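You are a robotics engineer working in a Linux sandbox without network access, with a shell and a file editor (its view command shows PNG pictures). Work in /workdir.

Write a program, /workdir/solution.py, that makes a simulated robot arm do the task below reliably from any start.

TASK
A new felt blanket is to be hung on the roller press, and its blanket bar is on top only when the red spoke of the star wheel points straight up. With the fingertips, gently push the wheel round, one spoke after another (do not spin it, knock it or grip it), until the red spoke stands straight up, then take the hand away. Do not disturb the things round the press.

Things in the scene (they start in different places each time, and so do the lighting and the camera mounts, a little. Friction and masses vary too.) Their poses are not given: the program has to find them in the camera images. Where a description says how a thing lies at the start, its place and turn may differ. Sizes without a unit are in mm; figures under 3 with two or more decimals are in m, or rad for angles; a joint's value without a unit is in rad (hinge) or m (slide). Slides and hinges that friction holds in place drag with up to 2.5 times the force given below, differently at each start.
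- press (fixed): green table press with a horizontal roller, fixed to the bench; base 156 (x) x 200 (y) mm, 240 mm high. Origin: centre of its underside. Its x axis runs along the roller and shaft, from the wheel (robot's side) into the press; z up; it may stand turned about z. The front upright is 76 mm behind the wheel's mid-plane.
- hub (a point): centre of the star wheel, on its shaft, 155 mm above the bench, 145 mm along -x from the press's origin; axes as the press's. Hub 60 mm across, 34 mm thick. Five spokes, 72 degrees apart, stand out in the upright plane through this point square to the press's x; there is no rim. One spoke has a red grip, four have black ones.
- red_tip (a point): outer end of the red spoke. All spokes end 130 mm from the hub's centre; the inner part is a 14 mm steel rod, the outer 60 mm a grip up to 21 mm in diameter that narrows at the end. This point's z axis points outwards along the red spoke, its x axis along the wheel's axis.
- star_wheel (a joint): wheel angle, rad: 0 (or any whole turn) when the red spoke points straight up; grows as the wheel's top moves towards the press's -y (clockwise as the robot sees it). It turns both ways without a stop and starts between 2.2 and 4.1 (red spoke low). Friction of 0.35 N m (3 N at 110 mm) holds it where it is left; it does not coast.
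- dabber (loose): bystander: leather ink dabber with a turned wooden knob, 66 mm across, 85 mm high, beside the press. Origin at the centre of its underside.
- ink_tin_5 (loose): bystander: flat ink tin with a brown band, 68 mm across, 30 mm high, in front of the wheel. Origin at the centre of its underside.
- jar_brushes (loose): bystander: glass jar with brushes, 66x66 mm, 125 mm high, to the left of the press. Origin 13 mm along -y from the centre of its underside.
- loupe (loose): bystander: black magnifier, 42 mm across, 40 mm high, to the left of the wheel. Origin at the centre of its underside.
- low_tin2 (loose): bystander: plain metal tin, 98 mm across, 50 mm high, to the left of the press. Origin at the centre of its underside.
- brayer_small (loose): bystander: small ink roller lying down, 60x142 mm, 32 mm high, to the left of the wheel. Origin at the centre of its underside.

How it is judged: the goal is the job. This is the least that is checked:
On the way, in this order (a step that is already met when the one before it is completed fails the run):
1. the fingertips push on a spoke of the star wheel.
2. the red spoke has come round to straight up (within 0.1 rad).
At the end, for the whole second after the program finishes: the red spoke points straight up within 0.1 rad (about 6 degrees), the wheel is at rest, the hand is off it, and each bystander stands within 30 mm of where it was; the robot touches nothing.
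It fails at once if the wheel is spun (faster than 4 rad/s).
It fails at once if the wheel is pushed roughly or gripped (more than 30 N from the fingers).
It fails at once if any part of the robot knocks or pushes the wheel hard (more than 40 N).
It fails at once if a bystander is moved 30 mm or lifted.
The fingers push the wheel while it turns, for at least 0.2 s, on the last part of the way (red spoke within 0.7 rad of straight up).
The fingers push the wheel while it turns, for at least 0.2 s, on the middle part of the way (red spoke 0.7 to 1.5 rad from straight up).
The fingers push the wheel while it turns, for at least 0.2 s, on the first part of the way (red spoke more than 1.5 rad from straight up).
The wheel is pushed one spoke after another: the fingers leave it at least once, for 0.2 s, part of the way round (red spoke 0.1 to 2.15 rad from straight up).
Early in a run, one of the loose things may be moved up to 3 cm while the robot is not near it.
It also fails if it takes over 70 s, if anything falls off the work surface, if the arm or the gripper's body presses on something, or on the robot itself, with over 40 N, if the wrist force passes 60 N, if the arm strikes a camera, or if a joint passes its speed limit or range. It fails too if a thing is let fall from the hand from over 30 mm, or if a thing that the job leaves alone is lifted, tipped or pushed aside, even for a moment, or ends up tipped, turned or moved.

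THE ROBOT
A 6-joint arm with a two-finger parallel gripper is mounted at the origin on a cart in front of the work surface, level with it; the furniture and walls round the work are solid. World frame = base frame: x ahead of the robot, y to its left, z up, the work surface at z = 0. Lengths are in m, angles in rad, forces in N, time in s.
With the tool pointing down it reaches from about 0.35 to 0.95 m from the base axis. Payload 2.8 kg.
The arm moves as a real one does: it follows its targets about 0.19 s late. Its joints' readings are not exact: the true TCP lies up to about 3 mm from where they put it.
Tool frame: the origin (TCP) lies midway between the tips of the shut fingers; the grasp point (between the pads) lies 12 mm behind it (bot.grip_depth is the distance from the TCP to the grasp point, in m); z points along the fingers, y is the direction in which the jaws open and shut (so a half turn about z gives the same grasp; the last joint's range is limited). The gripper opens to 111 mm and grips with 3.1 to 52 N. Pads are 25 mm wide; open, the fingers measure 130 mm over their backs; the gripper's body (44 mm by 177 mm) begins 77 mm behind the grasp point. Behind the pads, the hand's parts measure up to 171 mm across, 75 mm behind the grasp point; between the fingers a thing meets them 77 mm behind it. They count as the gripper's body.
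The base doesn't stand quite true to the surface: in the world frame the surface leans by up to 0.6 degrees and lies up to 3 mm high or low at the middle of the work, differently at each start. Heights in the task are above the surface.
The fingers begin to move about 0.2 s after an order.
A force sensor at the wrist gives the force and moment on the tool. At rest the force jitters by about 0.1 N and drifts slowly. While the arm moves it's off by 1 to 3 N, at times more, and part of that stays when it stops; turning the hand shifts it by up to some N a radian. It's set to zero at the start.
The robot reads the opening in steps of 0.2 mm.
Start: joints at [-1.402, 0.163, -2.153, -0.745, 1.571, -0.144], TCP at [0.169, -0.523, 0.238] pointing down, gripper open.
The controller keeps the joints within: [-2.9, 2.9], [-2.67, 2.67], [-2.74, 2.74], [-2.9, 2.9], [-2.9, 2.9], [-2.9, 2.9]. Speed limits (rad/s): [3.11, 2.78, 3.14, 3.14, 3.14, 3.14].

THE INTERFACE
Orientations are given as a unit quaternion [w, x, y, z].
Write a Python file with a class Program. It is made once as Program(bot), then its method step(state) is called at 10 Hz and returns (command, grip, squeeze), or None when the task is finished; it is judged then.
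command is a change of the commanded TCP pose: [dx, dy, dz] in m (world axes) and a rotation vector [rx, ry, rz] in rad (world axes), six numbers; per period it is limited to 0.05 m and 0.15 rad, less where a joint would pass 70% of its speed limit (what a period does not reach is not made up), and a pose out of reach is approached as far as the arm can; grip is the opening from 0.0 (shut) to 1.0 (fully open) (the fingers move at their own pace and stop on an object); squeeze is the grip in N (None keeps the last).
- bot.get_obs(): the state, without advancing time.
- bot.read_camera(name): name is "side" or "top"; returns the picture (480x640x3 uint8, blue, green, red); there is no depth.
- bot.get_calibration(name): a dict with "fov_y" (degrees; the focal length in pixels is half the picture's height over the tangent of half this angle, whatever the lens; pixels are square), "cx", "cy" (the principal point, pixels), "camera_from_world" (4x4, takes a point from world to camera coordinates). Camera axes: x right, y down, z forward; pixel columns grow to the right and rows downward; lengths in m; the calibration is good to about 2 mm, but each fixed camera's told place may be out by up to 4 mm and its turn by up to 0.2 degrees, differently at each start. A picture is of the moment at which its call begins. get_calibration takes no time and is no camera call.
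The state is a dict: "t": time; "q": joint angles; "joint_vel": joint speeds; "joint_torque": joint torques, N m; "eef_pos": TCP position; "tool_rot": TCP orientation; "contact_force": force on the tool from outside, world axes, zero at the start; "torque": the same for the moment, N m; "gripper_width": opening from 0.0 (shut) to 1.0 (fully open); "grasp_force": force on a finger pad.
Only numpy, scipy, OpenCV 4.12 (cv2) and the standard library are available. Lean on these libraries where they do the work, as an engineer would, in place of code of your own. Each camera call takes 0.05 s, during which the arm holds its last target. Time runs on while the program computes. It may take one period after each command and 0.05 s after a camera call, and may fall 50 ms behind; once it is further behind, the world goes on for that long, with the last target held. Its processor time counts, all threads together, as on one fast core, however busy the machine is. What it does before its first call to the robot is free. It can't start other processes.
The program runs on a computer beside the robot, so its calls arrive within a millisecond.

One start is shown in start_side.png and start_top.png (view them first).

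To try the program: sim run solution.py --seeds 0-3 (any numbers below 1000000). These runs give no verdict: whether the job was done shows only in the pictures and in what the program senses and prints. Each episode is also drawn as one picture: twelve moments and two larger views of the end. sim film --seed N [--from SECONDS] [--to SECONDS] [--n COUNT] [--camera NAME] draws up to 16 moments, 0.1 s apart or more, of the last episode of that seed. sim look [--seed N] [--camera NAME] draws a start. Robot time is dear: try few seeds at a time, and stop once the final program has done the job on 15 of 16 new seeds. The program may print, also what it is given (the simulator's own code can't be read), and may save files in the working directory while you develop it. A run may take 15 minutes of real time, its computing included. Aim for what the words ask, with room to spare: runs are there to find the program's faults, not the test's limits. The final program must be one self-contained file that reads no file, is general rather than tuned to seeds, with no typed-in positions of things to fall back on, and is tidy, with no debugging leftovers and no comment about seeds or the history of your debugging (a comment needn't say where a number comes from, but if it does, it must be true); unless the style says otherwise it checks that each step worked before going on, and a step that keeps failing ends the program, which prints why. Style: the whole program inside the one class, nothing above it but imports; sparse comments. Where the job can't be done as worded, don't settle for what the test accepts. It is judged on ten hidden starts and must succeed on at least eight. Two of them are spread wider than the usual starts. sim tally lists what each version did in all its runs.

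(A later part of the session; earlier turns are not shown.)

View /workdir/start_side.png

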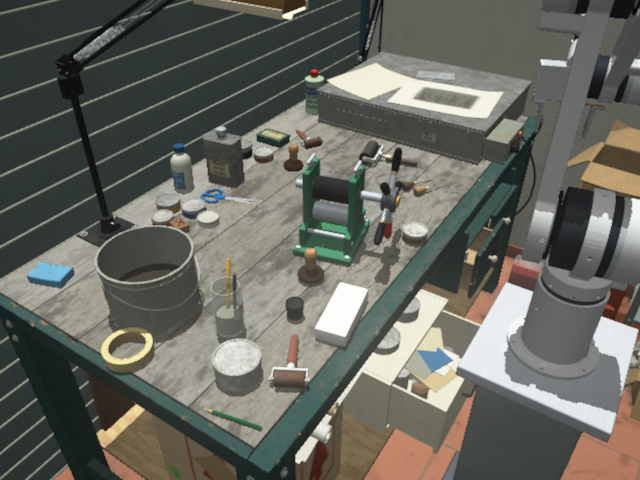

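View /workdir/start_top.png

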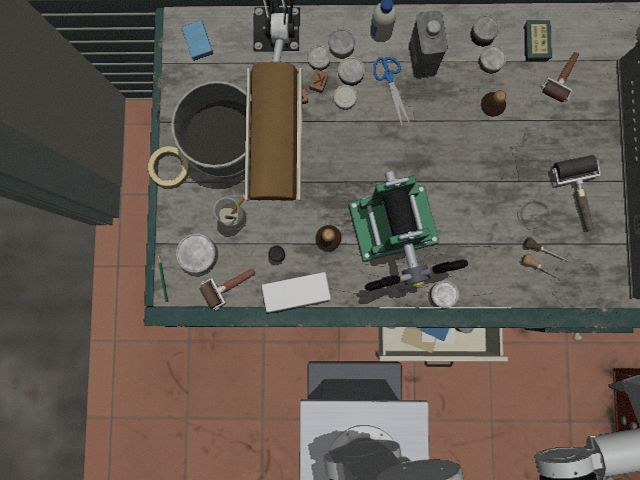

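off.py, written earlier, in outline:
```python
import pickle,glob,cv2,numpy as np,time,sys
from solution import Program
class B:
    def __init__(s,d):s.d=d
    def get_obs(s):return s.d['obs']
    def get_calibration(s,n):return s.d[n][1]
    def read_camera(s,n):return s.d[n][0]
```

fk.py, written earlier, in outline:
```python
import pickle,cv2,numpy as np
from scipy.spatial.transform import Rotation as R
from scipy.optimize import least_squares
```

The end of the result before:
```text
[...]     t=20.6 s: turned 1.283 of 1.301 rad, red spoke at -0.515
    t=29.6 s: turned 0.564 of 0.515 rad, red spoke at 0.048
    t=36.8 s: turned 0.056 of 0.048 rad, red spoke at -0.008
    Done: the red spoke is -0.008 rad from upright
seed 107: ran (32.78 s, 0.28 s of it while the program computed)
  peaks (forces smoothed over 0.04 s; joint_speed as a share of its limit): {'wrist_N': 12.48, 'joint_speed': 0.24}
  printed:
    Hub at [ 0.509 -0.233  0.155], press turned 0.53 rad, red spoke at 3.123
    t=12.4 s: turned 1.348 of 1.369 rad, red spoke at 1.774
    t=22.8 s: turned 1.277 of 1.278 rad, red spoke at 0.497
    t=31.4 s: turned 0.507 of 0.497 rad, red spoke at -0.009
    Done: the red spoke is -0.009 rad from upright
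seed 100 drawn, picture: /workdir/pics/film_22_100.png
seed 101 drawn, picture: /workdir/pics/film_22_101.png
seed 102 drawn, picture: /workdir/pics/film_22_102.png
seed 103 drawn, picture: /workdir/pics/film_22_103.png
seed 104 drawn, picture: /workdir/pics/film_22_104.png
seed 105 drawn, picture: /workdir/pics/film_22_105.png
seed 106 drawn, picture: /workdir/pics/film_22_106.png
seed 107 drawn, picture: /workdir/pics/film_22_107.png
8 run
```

```bash
cd /workdir; sim film --seed 107 --from 15 --to 21 --n 9 --camera side; python3 -c "
import cv2,numpy as np
T=[]
for s in range(100,108):
    I=cv2.imread(f'pics/film_22_{s}.png');T.append(np.hstack([cv2.resize(I[790:990,300:540],None,fx=2,fy=2,interpolation=2),cv2.resize(I[770:970,840:1080],None,fx=2,fy=2,interpolation=2)]))
cv2.imwrite('S.png',np.vstack([np.hstack(T[i:i+2]) for i in range(0,8,2)]))"; ls pics
```

View /workdir/S.png

View /workdir/pics/film_22_107.png

```text
picture: /workdir/pics/part_1_107.png
film_10_0.png
film_14_1.png
film_14_2.png
film_14_3.png
film_14_4.png
film_22_100.png
film_22_101.png
film_22_102.png
film_22_103.png
film_22_104.png
film_22_105.png
film_22_106.png
film_22_107.png
film_9_1.png
look_1.png
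part_0_0.png
part_1_107.png
```

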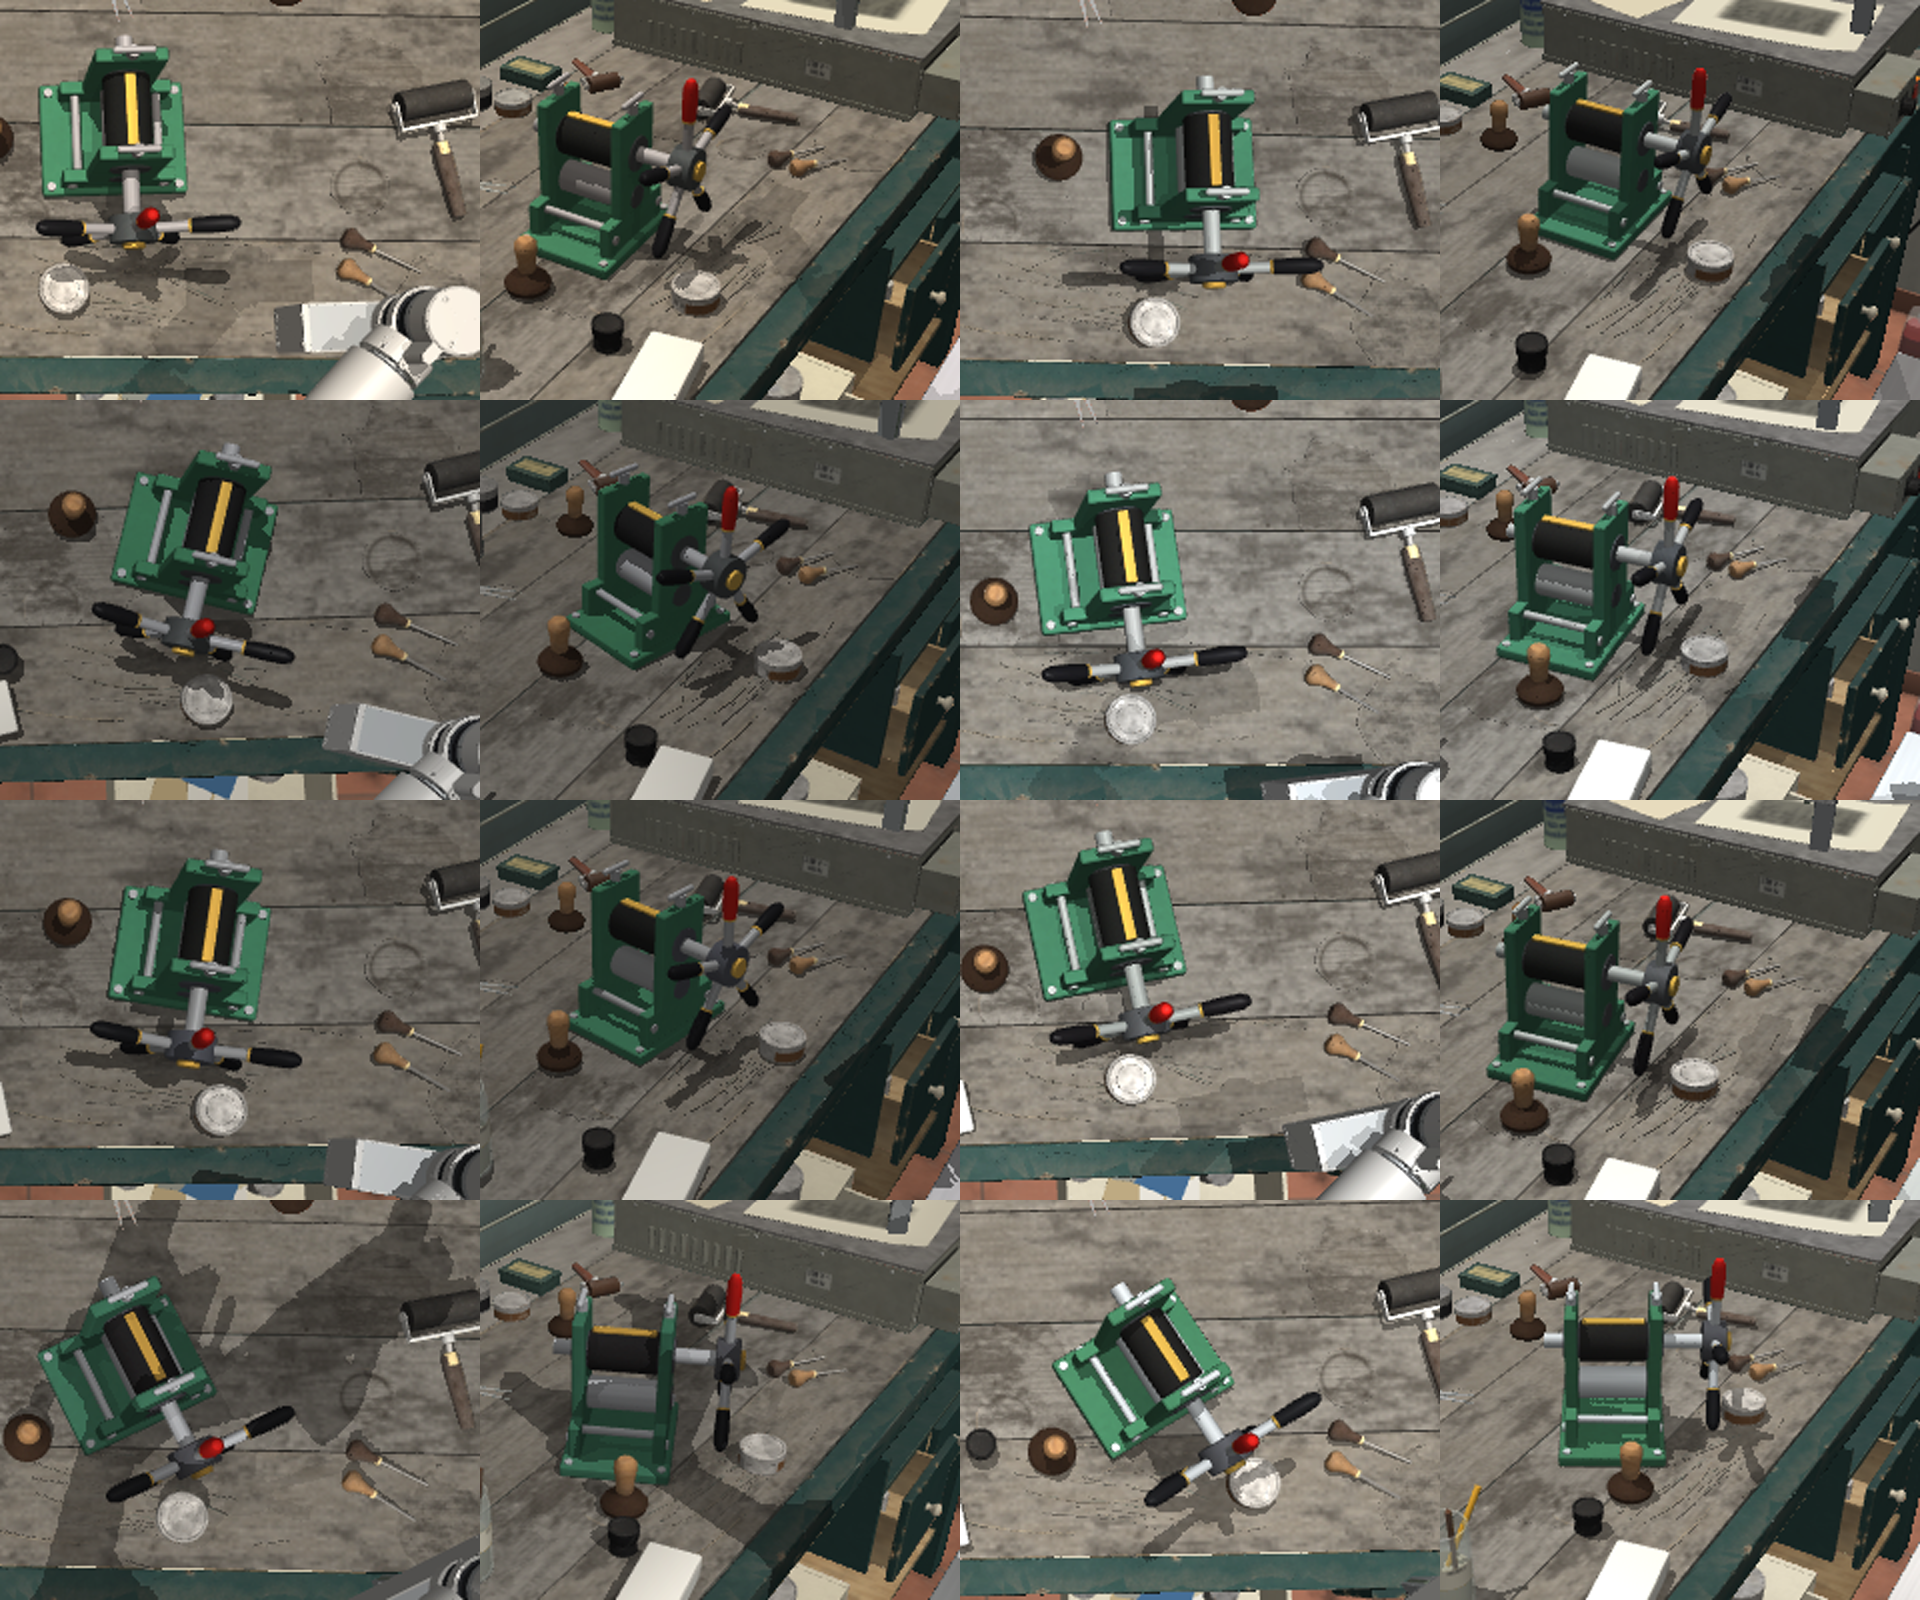

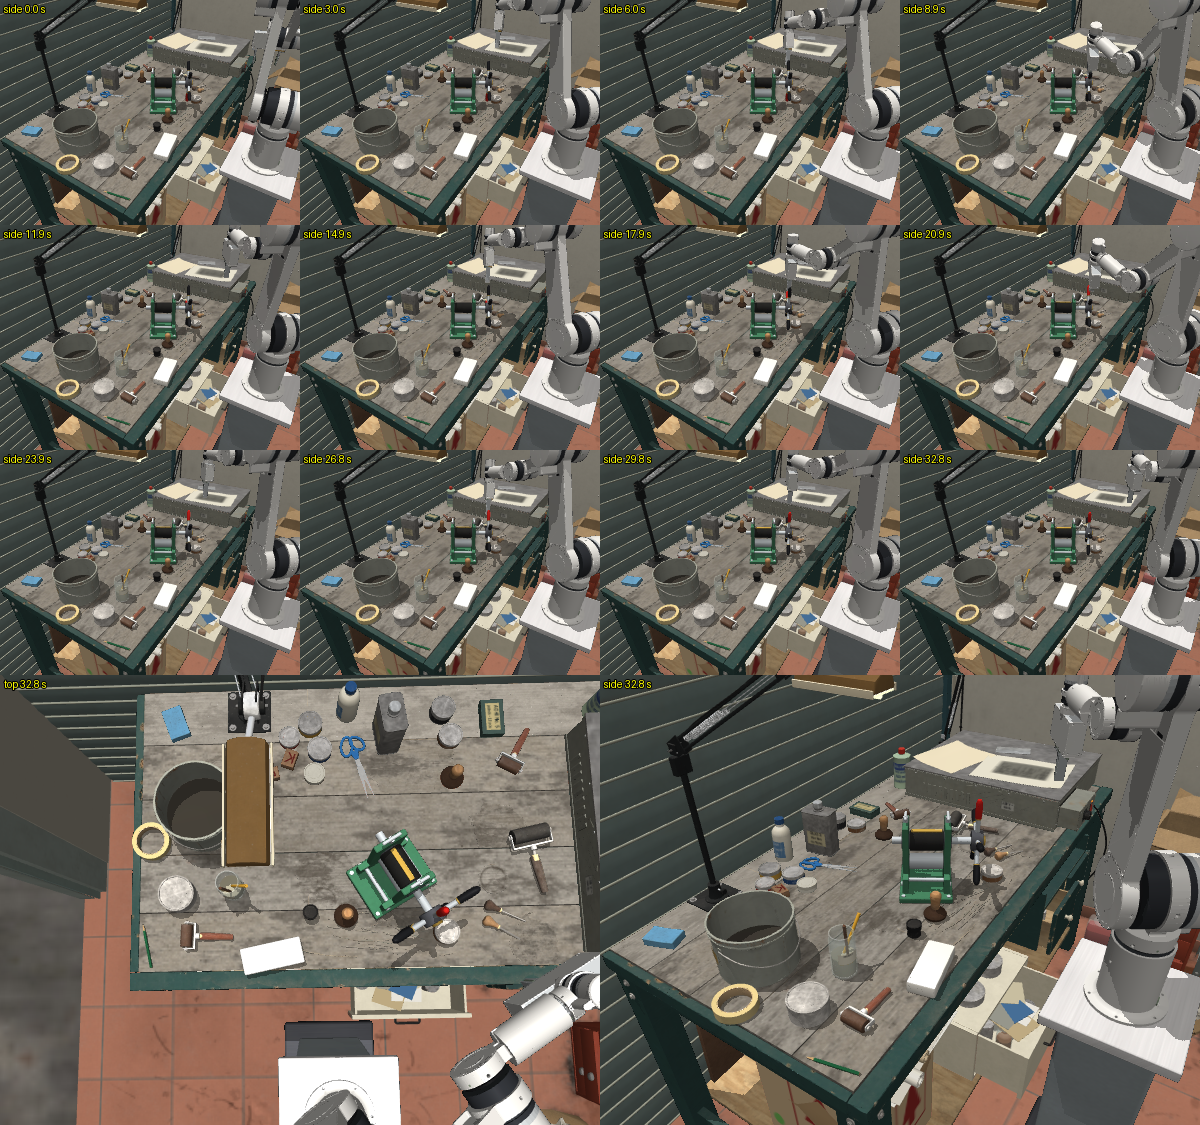

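```bash
cd /workdir; sim film --seed 107 --from 0 --to 32.7 --n 4 --camera top; sim film --seed 107 --from 0 --to 32.7 --n 4 --camera side; ls -t pics | head -2; python3 -c "
import cv2,glob,numpy as np
I=[cv2.imread(f) for f in('pics/part_2_107.png','pics/part_3_107.png')];print([i.shape for i in I]);cv2.imwrite('S.png',np.vstack(I))"
```

View /workdir/S.png

View /workdir/pics/part_1_107.png

```text
picture: /workdir/pics/part_2_107.png
picture: /workdir/pics/part_3_107.png
part_3_107.png
part_2_107.png
[(900, 1200, 3), (900, 1200, 3)]
```

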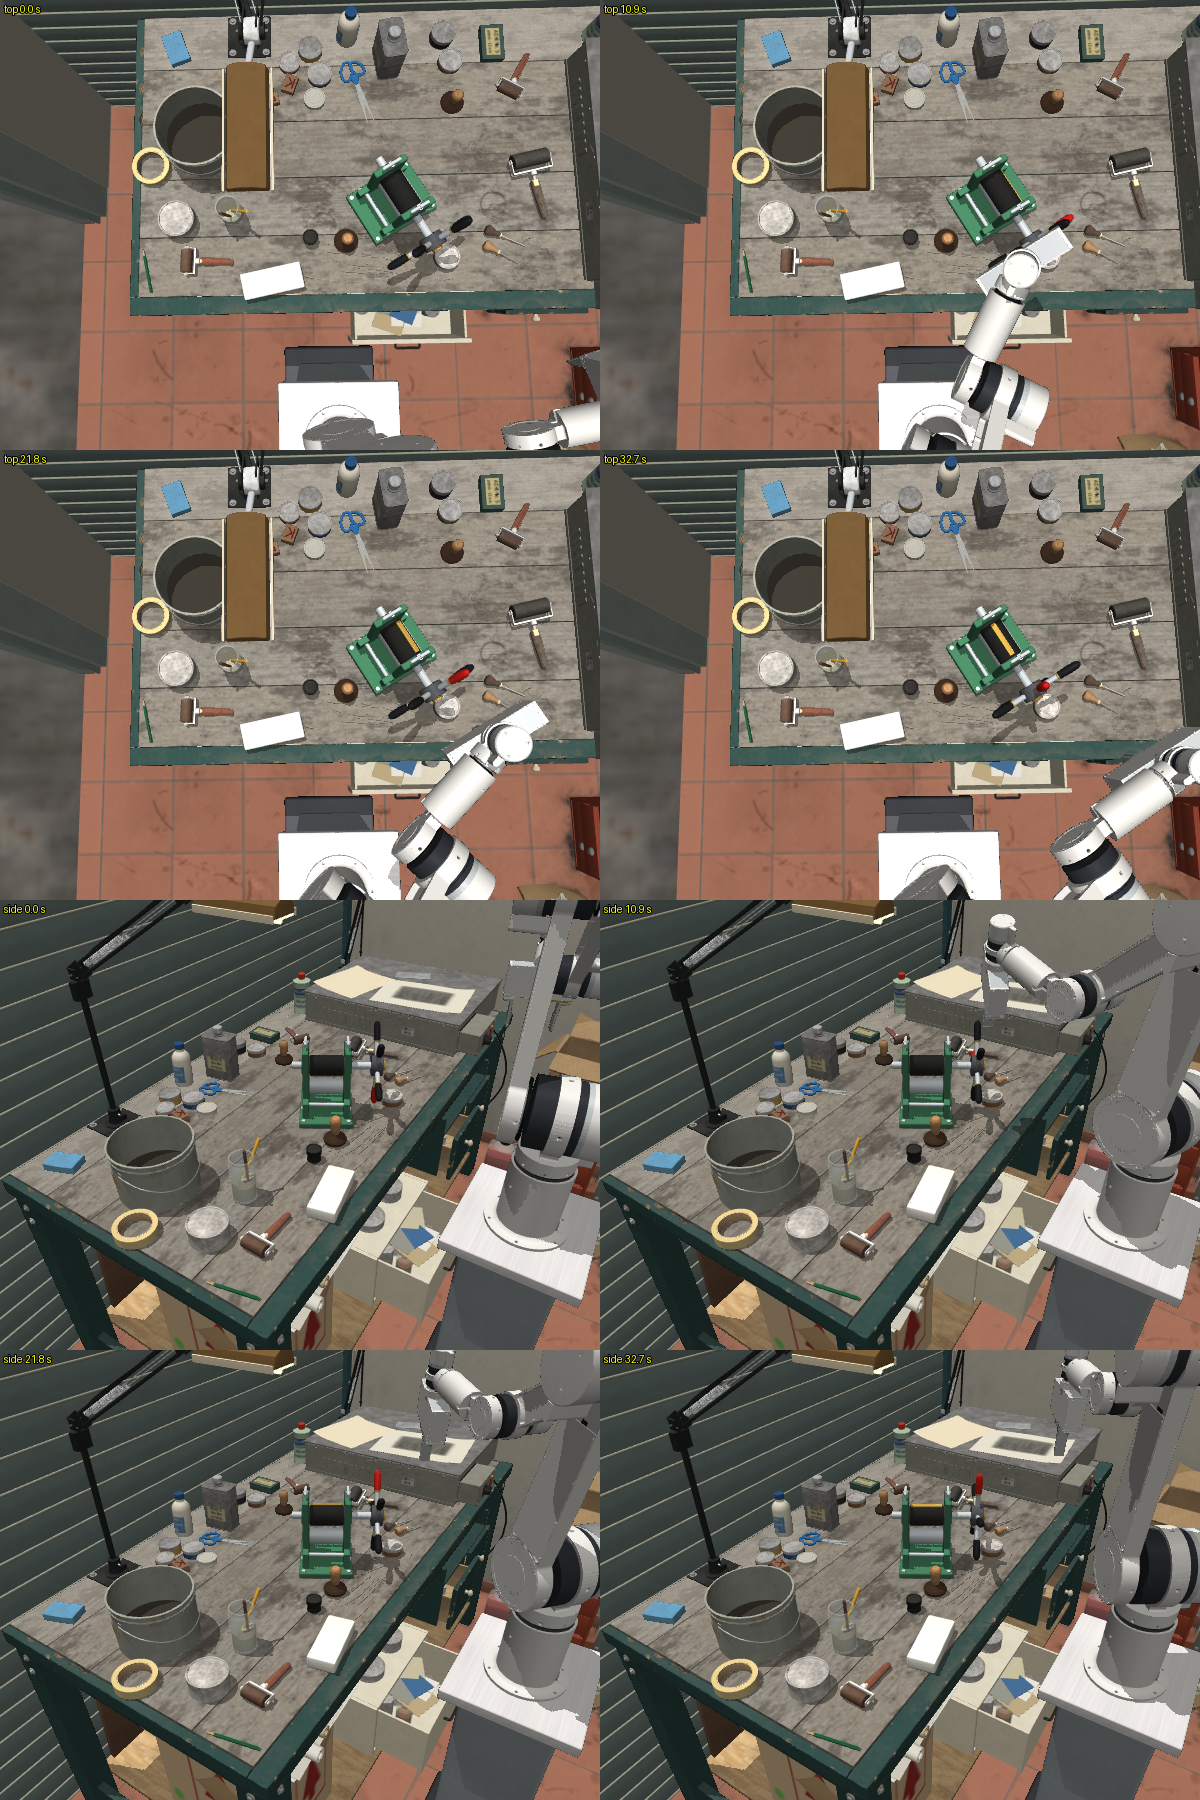

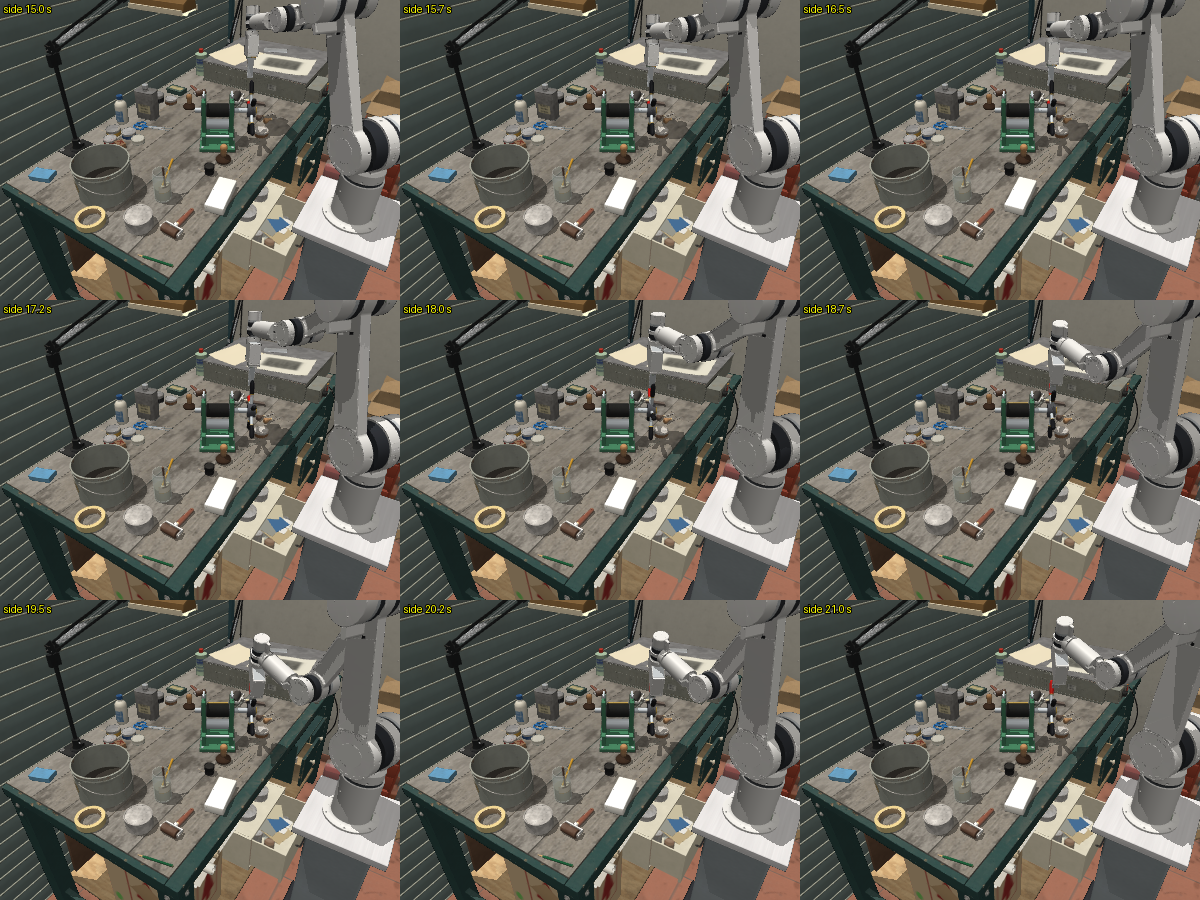

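```bash
cd /workdir; cat > stress.py <<'E'
from off import *
rng=np.random.default_rng(0);bad=0;E=[]
for f in sorted(glob.glob('data/g*')):
    d=pickle.load(open(f,'rb'));p=Program(B(d));a0=p.find_wheel();h0=p.hub
    for k in range(8):
        g=rng.uniform(.5,1.5)*rng.uniform(.85,1.15,3);ga=rng.uniform(.8,1.2);e=dict(d)
        for n in('top','side'):
            c=dict(d[n][1]);c['cx']+=rng.uniform(-1.5,1.5);c['cy']+=rng.uniform(-1.5,1.5)
            e[n]=(np.clip(255*(d[n][0]/255.)**ga*g+rng.normal(0,3,(480,640,3)),0,255).astype('u1'),c)
        p=Program(B(e))
        try:a=p.find_wheel();E.append((abs(p.wrap(a-a0)),np.linalg.norm(p.hub-h0),p.fit_score(p.fit[None])[0]))
        except Exception as x:print(f,g,ga,x)
E=np.array(E);print(len(E),E.max(0),E.min(0))
E
python3 stress.py; sim run solution.py --seeds 108-115
```

```text
64 [0.017 0.004 0.557] [0.   0.   0.42]
seed 108: ran (30.55 s, 0.45 s of it while the program computed)
  peaks (forces smoothed over 0.04 s; joint_speed as a share of its limit): {'wrist_N': 9.38, 'joint_speed': 0.21}
  printed:
    Hub at [ 0.497 -0.277  0.154], press turned -0.08 rad, red spoke at 2.658
    t=11.1 s: turned 0.889 of 0.904 rad, red spoke at 1.768
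    t=21.1 s: turned 1.279 of 1.272 rad, red spoke at 0.489
    t=29.1 s: turned 0.503 of 0.489 rad, red spoke at -0.014
    Done: the red spoke is -0.014 rad from upright
seed 109: ran (41.1 s, 0.4 s of it while the program computed)
  peaks (forces smoothed over 0.04 s; joint_speed as a share of its limit): {'wrist_N': 6.9, 'joint_speed': 0.21}
  printed:
    Hub at [ 0.484 -0.209  0.155], press turned -0.18 rad, red spoke at -2.961
    t=12.0 s: turned 1.281 of 1.208 rad, red spoke at -1.681
    t=22.2 s: turned 1.185 of 1.184 rad, red spoke at -0.495
    t=31.7 s: turned 0.451 of 0.495 rad, red spoke at -0.044
    t=39.7 s: turned 0.049 of 0.044 rad, red spoke at 0.005
    Done: the red spoke is 0.005 rad from upright
seed 110: ran (31.06 s, 0.36 s of it while the program computed)
  peaks (forces smoothed over 0.04 s; joint_speed as a share of its limit): {'wrist_N': 7.05, 'joint_speed': 0.23}
  printed:
    Hub at [ 0.502 -0.218  0.157], press turned 0.30 rad, red spoke at 2.641
    t=11.2 s: turned 0.882 of 0.888 rad, red spoke at 1.759
    t=21.4 s: turned 1.269 of 1.263 rad, red spoke at 0.490
    t=29.7 s: turned 0.497 of 0.490 rad, red spoke at -0.006
    Done: the red spoke is -0.006 rad from upright
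seed 111: ran (32.19 s, 0.39 s of it while the program computed)
  peaks (forces smoothed over 0.04 s; joint_speed as a share of its limit): {'wrist_N': 11.02, 'joint_speed': 0.23}
  printed:
    Hub at [ 0.454 -0.167  0.156], press turned -0.13 rad, red spoke at -2.640
    t=11.2 s: turned 0.901 of 0.887 rad, red spoke at -1.739
    t=21.5 s: turned 1.242 of 1.242 rad, red spoke at -0.497
    t=30.8 s: turned 0.497 of 0.497 rad, red spoke at 0.000
    Done: the red spoke is 0.000 rad from upright
seed 112: ran (38.06 s, 0.16 s of it while the program computed)
  peaks (forces smoothed over 0.04 s; joint_speed as a share of its limit): {'wrist_N': 8.1, 'joint_speed': 0.19}
  printed:
    Hub at [ 0.543 -0.164  0.156], press turned -0.21 rad, red spoke at 2.343
    t=11.0 s: turned 0.566 of 0.590 rad, red spoke at 1.777
    t=21.0 s: turned 1.289 of 1.280 rad, red spoke at 0.488
    t=28.8 s: turned 0.528 of 0.488 rad, red spoke at -0.041
    t=36.7 s: turned 0.042 of 0.041 rad, red spoke at 0.001
    Done: the red spoke is 0.001 rad from upright
seed 113: ran (31.32 s, 0.12 s of it while the program computed)
  peaks (forces smoothed over 0.04 s; joint_speed as a share of its limit): {'wrist_N': 6.11, 'joint_speed': 0.23}
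  printed:
    Hub at [ 0.48  -0.242  0.156], press turned 0.13 rad, red spoke at 3.062
    t=11.6 s: turned 1.331 of 1.309 rad, red spoke at 1.731
    t=21.7 s: turned 1.235 of 1.234 rad, red spoke at 0.496
    t=29.9 s: turned 0.493 of 0.496 rad, red spoke at 0.002
    Done: the red spoke is 0.002 rad from upright
seed 114: ran (32.41 s, 0.21 s of it while the program computed)
  peaks (forces smoothed over 0.04 s; joint_speed as a share of its limit): {'wrist_N': 12.01, 'joint_speed': 0.29}
  printed:
    Hub at [ 0.431 -0.226  0.155], press turned 0.53 rad, red spoke at -2.952
    t=11.9 s: turned 1.164 of 1.199 rad, red spoke at -1.789
    t=22.3 s: turned 1.300 of 1.292 rad, red spoke at -0.488
    t=31.0 s: turned 0.484 of 0.488 rad, red spoke at -0.004
    Done: the red spoke is -0.004 rad from upright
seed 115: ran (29.77 s, 0.17 s of it while the program computed)
  peaks (forces smoothed over 0.04 s; joint_speed as a share of its limit): {'wrist_N': 6.3, 'joint_speed': 0.22}
  printed:
    Hub at [ 0.485 -0.161  0.155], press turned -0.04 rad, red spoke at 2.196
    t=10.6 s: turned 0.464 of 0.443 rad, red spoke at 1.732
    t=20.5 s: turned 1.232 of 1.235 rad, red spoke at 0.500
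    t=28.4 s: turned 0.476 of 0.500 rad, red spoke at 0.024
    Done: the red spoke is 0.024 rad from upright
seed 108 drawn, picture: /workdir/pics/film_30_108.png
seed 109 drawn, picture: /workdir/pics/film_30_109.png
seed 110 drawn, picture: /workdir/pics/film_30_110.png
seed 111 drawn, picture: /workdir/pics/film_30_111.png
seed 112 drawn, picture: /workdir/pics/film_30_112.png
seed 113 drawn, picture: /workdir/pics/film_30_113.png
seed 114 drawn, picture: /workdir/pics/film_30_114.png
seed 115 drawn, picture: /workdir/pics/film_30_115.png
8 run
```

```bash
cd /workdir; cat > ik2.py <<'E'
from fk import *
from solution import Program
p=Program.__new__(Program)
def q3(x,y,w):
    p.hub=np.array([x,y,.155]);p.frame=R.from_rotvec([0,0,w]);qs=[]
    for P,r in [p.finger_pose(se,a,rad,l) for se in(1,-1) for a,l in((-.86,-.66),(.8,.8)) for rad in(.102,.165)]:
        def f(q):
            a,b=fk(np.r_[q,0],s.x);return np.r_[a-P,.2*(b.apply([0,0,1])-r.apply([0,0,1]))]
        qs.append(least_squares(f,[-.4,0,-2.2,-.7,1.57]).x[2])
    return np.round(qs,2)
for h in((.431,-.226,.53),(.41,-.226,.6),(.40,-.15,.5),(.40,-.05,0),(.40,-.05,-.6),(.43,-.1,.7),(.4,-.3,.7)):print(h,q3(*h))
E
python3 ik2.py; python3 -c "
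import cv2,numpy as np
T=[]
for s in range(108,116):
    I=cv2.imread(f'pics/film_30_{s}.png');T.append(np.hstack([cv2.resize(I[790:990,300:540],None,fx=2,fy=2,interpolation=2),cv2.resize(I[770:970,840:1080],None,fx=2,fy=2,interpolation=2)]))
cv2.imwrite('S.png',np.vstack([np.hstack(T[i:i+2]) for i in range(0,8,2)]))"; sim tally; sed -n 1,125p solution.py
```

View /workdir/S.png

```text
(0.431, -0.226, 0.53) [-2.81 -2.81 -1.88 -1.68 -1.79 -1.58 -2.68 -2.67]
(0.41, -0.226, 0.6) [-2.89 -2.89 -1.92 -1.72 -1.82 -1.61 -2.75 -2.74]
(0.4, -0.15, 0.5) [-2.89 -2.82 -2.07 -1.89 -2.   -1.81 -2.78 -2.71]
(0.4, -0.05, 0) [-2.53 -2.4  -2.36 -2.22 -2.34 -2.2  -2.52 -2.39]
(0.4, -0.05, -0.6) [-2.23 -2.06 -2.61 -2.49 -2.65 -2.53 -2.28 -2.11]
(0.43, -0.1, 0.7) [-2.89 -2.84 -2.02 -1.83 -1.94 -1.74 -2.77 -2.72]
(0.4, -0.3, 0.7) [-2.86 -2.91 -1.8  -1.58 -1.68 -1.46 -2.71 -2.73]
version 1, grab.py: 8 runs, on seeds 0-7; peak wrist force 0 N, highest fall 0 mm, largest shift of a thing to be left alone 0 mm
version 2, probe.py: 1 runs, on seeds 1; peak wrist force 1 N, highest fall 0 mm, largest shift of a thing to be left alone 0 mm
version 3, solution.py: 1 runs, on seeds 0; peak wrist force 9 N, highest fall 0 mm, largest shift of a thing to be left alone 0 mm
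version 4, solution.py: 4 runs, on seeds 1-4; peak wrist force 13 N, highest fall 0 mm, largest shift of a thing to be left alone 0 mm
version 5, solution.py as it stands: 16 runs, on seeds 100-115; peak wrist force 13 N, highest fall 0 mm, largest shift of a thing to be left alone 0 mm
import cv2
import numpy as np
from scipy.ndimage import map_coordinates
from scipy.optimize import minimize
from scipy.spatial.transform import Rotation


class Program:
    """Turns the star wheel with the shut fingertips, looking at it again after every stroke."""

    CAMERAS = ("top", "side")
    DT = 0.1

    BASE_HALF = (0.078, 0.100)
    BASE_TOP = 0.012
    HUB_OFFSET = 0.145
    HUB_HEIGHT = 0.155
    PITCH = 2 * np.pi / 5
    GRIP_STATIONS = np.array([0.076, 0.084, 0.092, 0.100, 0.108, 0.116, 0.123])
    GRIP_RADII = np.array([0.0095, 0.0102, 0.0105, 0.0105, 0.0102, 0.0092, 0.0072])
    MIN_CONTRAST = 0.25

    PUSH_RADIUS = 0.102
    CLEAR_RADIUS = 0.165
    GRIP_RADIUS = 0.0105
    TIP_HALF = 0.007
    GAP = 0.2
    STROKE_FROM = -0.66
    STROKE_TO = 0.76
    LEAN_LAG = 0.04
    TURN_RATE = 0.5
    TOLERANCE = 0.035
    SQUEEZE = 15.0
    PUSH_LIMIT = 20.0
    TOUCH_LIMIT = 8.0
    LAST_START = 56.0

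    class Failure(Exception):
        pass

    def __init__(self, bot):
        self.bot = bot
        self.state = bot.get_obs()
        self.pos, self.rot = self.measured_pose()
        self.calibration = {name: bot.get_calibration(name) for name in self.CAMERAS}
        self.script = self.run()

    def step(self, state):
        self.state = state
        try:
            command = next(self.script, None)
        except self.Failure as failure:
            print(f"Stopped: {failure}")
            return None
        return None if command is None else (command, 0.0, self.SQUEEZE)

    # Task

    def run(self):
        angle = self.find_wheel()
        print(f"Hub at {self.hub.round(3)}, press turned {self.fit[4]:.2f} rad, red spoke at {angle:.3f}")
        offset = 0.0  # the error between cameras and arm, as a wheel angle
        misses = 0
        while abs(angle) > self.TOLERANCE:
            if self.state["t"] > self.LAST_START:
                raise self.Failure(f"out of time with the red spoke {angle:.3f} rad from upright")
            sense = -1 if angle > 0 else 1
            # Angles of a stroke are counted from upright in the direction of travel.
            start = (sense * angle - self.STROKE_FROM) % self.PITCH + self.STROKE_FROM
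            travel = min(abs(angle), self.STROKE_TO - start)
            end = start + travel + self.LEAN_LAG * max(start + travel, 0)
            finished = yield from self.stroke(sense, start + sense * offset, end + sense * offset)
            before, angle = angle, self.track_wheel(angle + sense * travel)
            turned = sense * self.wrap(angle - before)
            print(f"t={self.state['t']:.1f} s: turned {turned:.3f} of {travel:.3f} rad, red spoke at {angle:.3f}")
            if finished and abs(travel - turned) < 0.18:
                offset += sense * (travel - turned)
            else:
                misses += 1
                if misses == 3:
                    raise self.Failure("three strokes were blocked or did not turn the wheel as planned")
        print(f"Done: the red spoke is {angle:.3f} rad from upright")

    def stroke(self, sense, start, end):
        """Push one spoke from start to end and withdraw; False if a force limit cut it short."""
        behind = start - self.GAP
        outside = self.finger_pose(sense, behind, self.CLEAR_RADIUS, start)
        yield from self.travel(*outside)
        if self.state["gripper_width"] > 0.03:
            raise self.Failure("the fingers did not shut")
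        rest = np.array(self.state["contact_force"])
        finished = yield from self.move(*self.finger_pose(sense, behind, self.PUSH_RADIUS, start),
                                        speed=0.08, guard=(rest, self.TOUCH_LIMIT))
        if finished:
            spoke = behind
            while finished and spoke < end:
                near_ends = spoke < start + 0.08 or spoke > end - 0.05
                spoke = min(end, spoke + self.TURN_RATE * self.DT * (0.5 if near_ends else 1.0))
                yield self.command(*self.finger_pose(sense, spoke, self.PUSH_RADIUS, max(spoke, start)))
                finished = self.load(rest) < self.PUSH_LIMIT
            if finished:
                yield from self.hold(4)
            lean = max(spoke, start)
            behind = max(behind, spoke - (self.GAP if finished else 2 * self.GAP))
            yield from self.move(*self.finger_pose(sense, behind, self.PUSH_RADIUS, lean), speed=0.08)
            outside = self.finger_pose(sense, behind, self.CLEAR_RADIUS, lean)
        yield from self.move(*outside, speed=0.15)
        yield from self.travel(*self.viewing_pose())
        return finished

    # Motion

    def finger_pose(self, sense, angle, radius, lean):
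        """Pose with the fingertip's edge against a spoke at angle; the hand leans to suit a spoke at lean."""
        spoke = self.frame * Rotation.from_rotvec([sense * angle, 0, 0])
        hand = self.frame * Rotation.from_rotvec([sense * (0.5 * lean - 0.06), 0, 0])
        pos = self.hub + spoke.apply([0, sense * self.GRIP_RADIUS, radius]) + hand.apply([0, sense * self.TIP_HALF, 0])
        return pos, hand * Rotation.from_rotvec([np.pi, 0, 0])

    def viewing_pose(self):
        """To the right of the wheel, where the arm hides it from neither camera."""
        reach = np.hypot(*self.hub[:2])
        bearing = np.arctan2(self.hub[1], self.hub[0]) - 0.23 / reach
        reach = max(reach - 0.05, 0.43)
        pos = np.array([reach * np.cos(bearing), reach * np.sin(bearing), self.HUB_HEIGHT + self.CLEAR_RADIUS])
```

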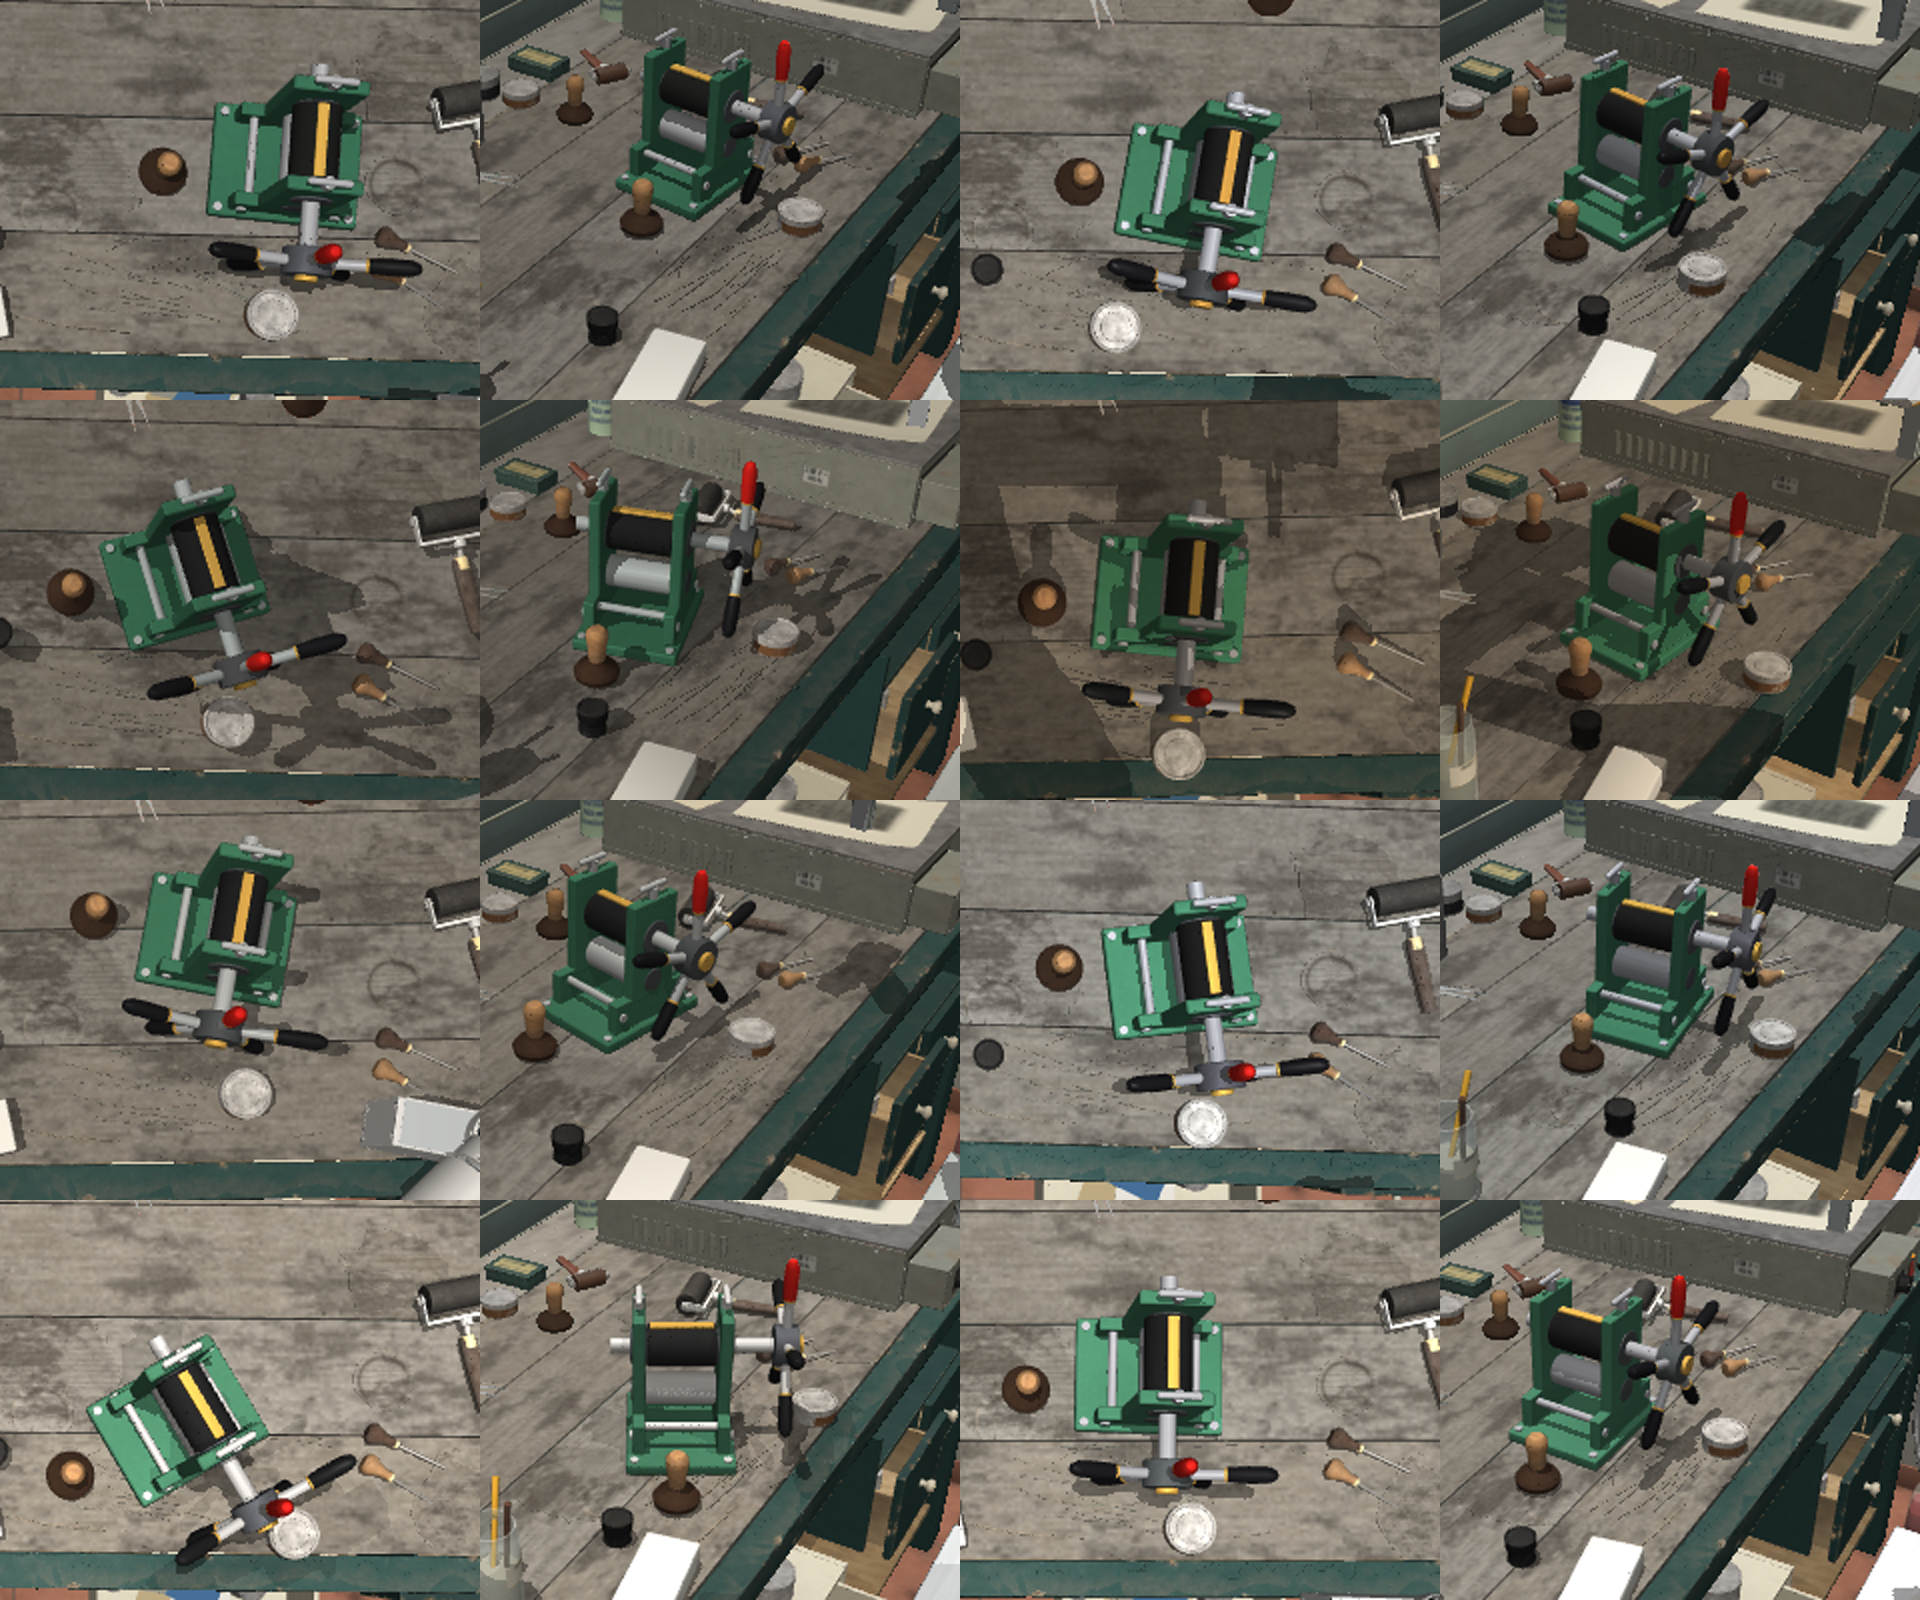

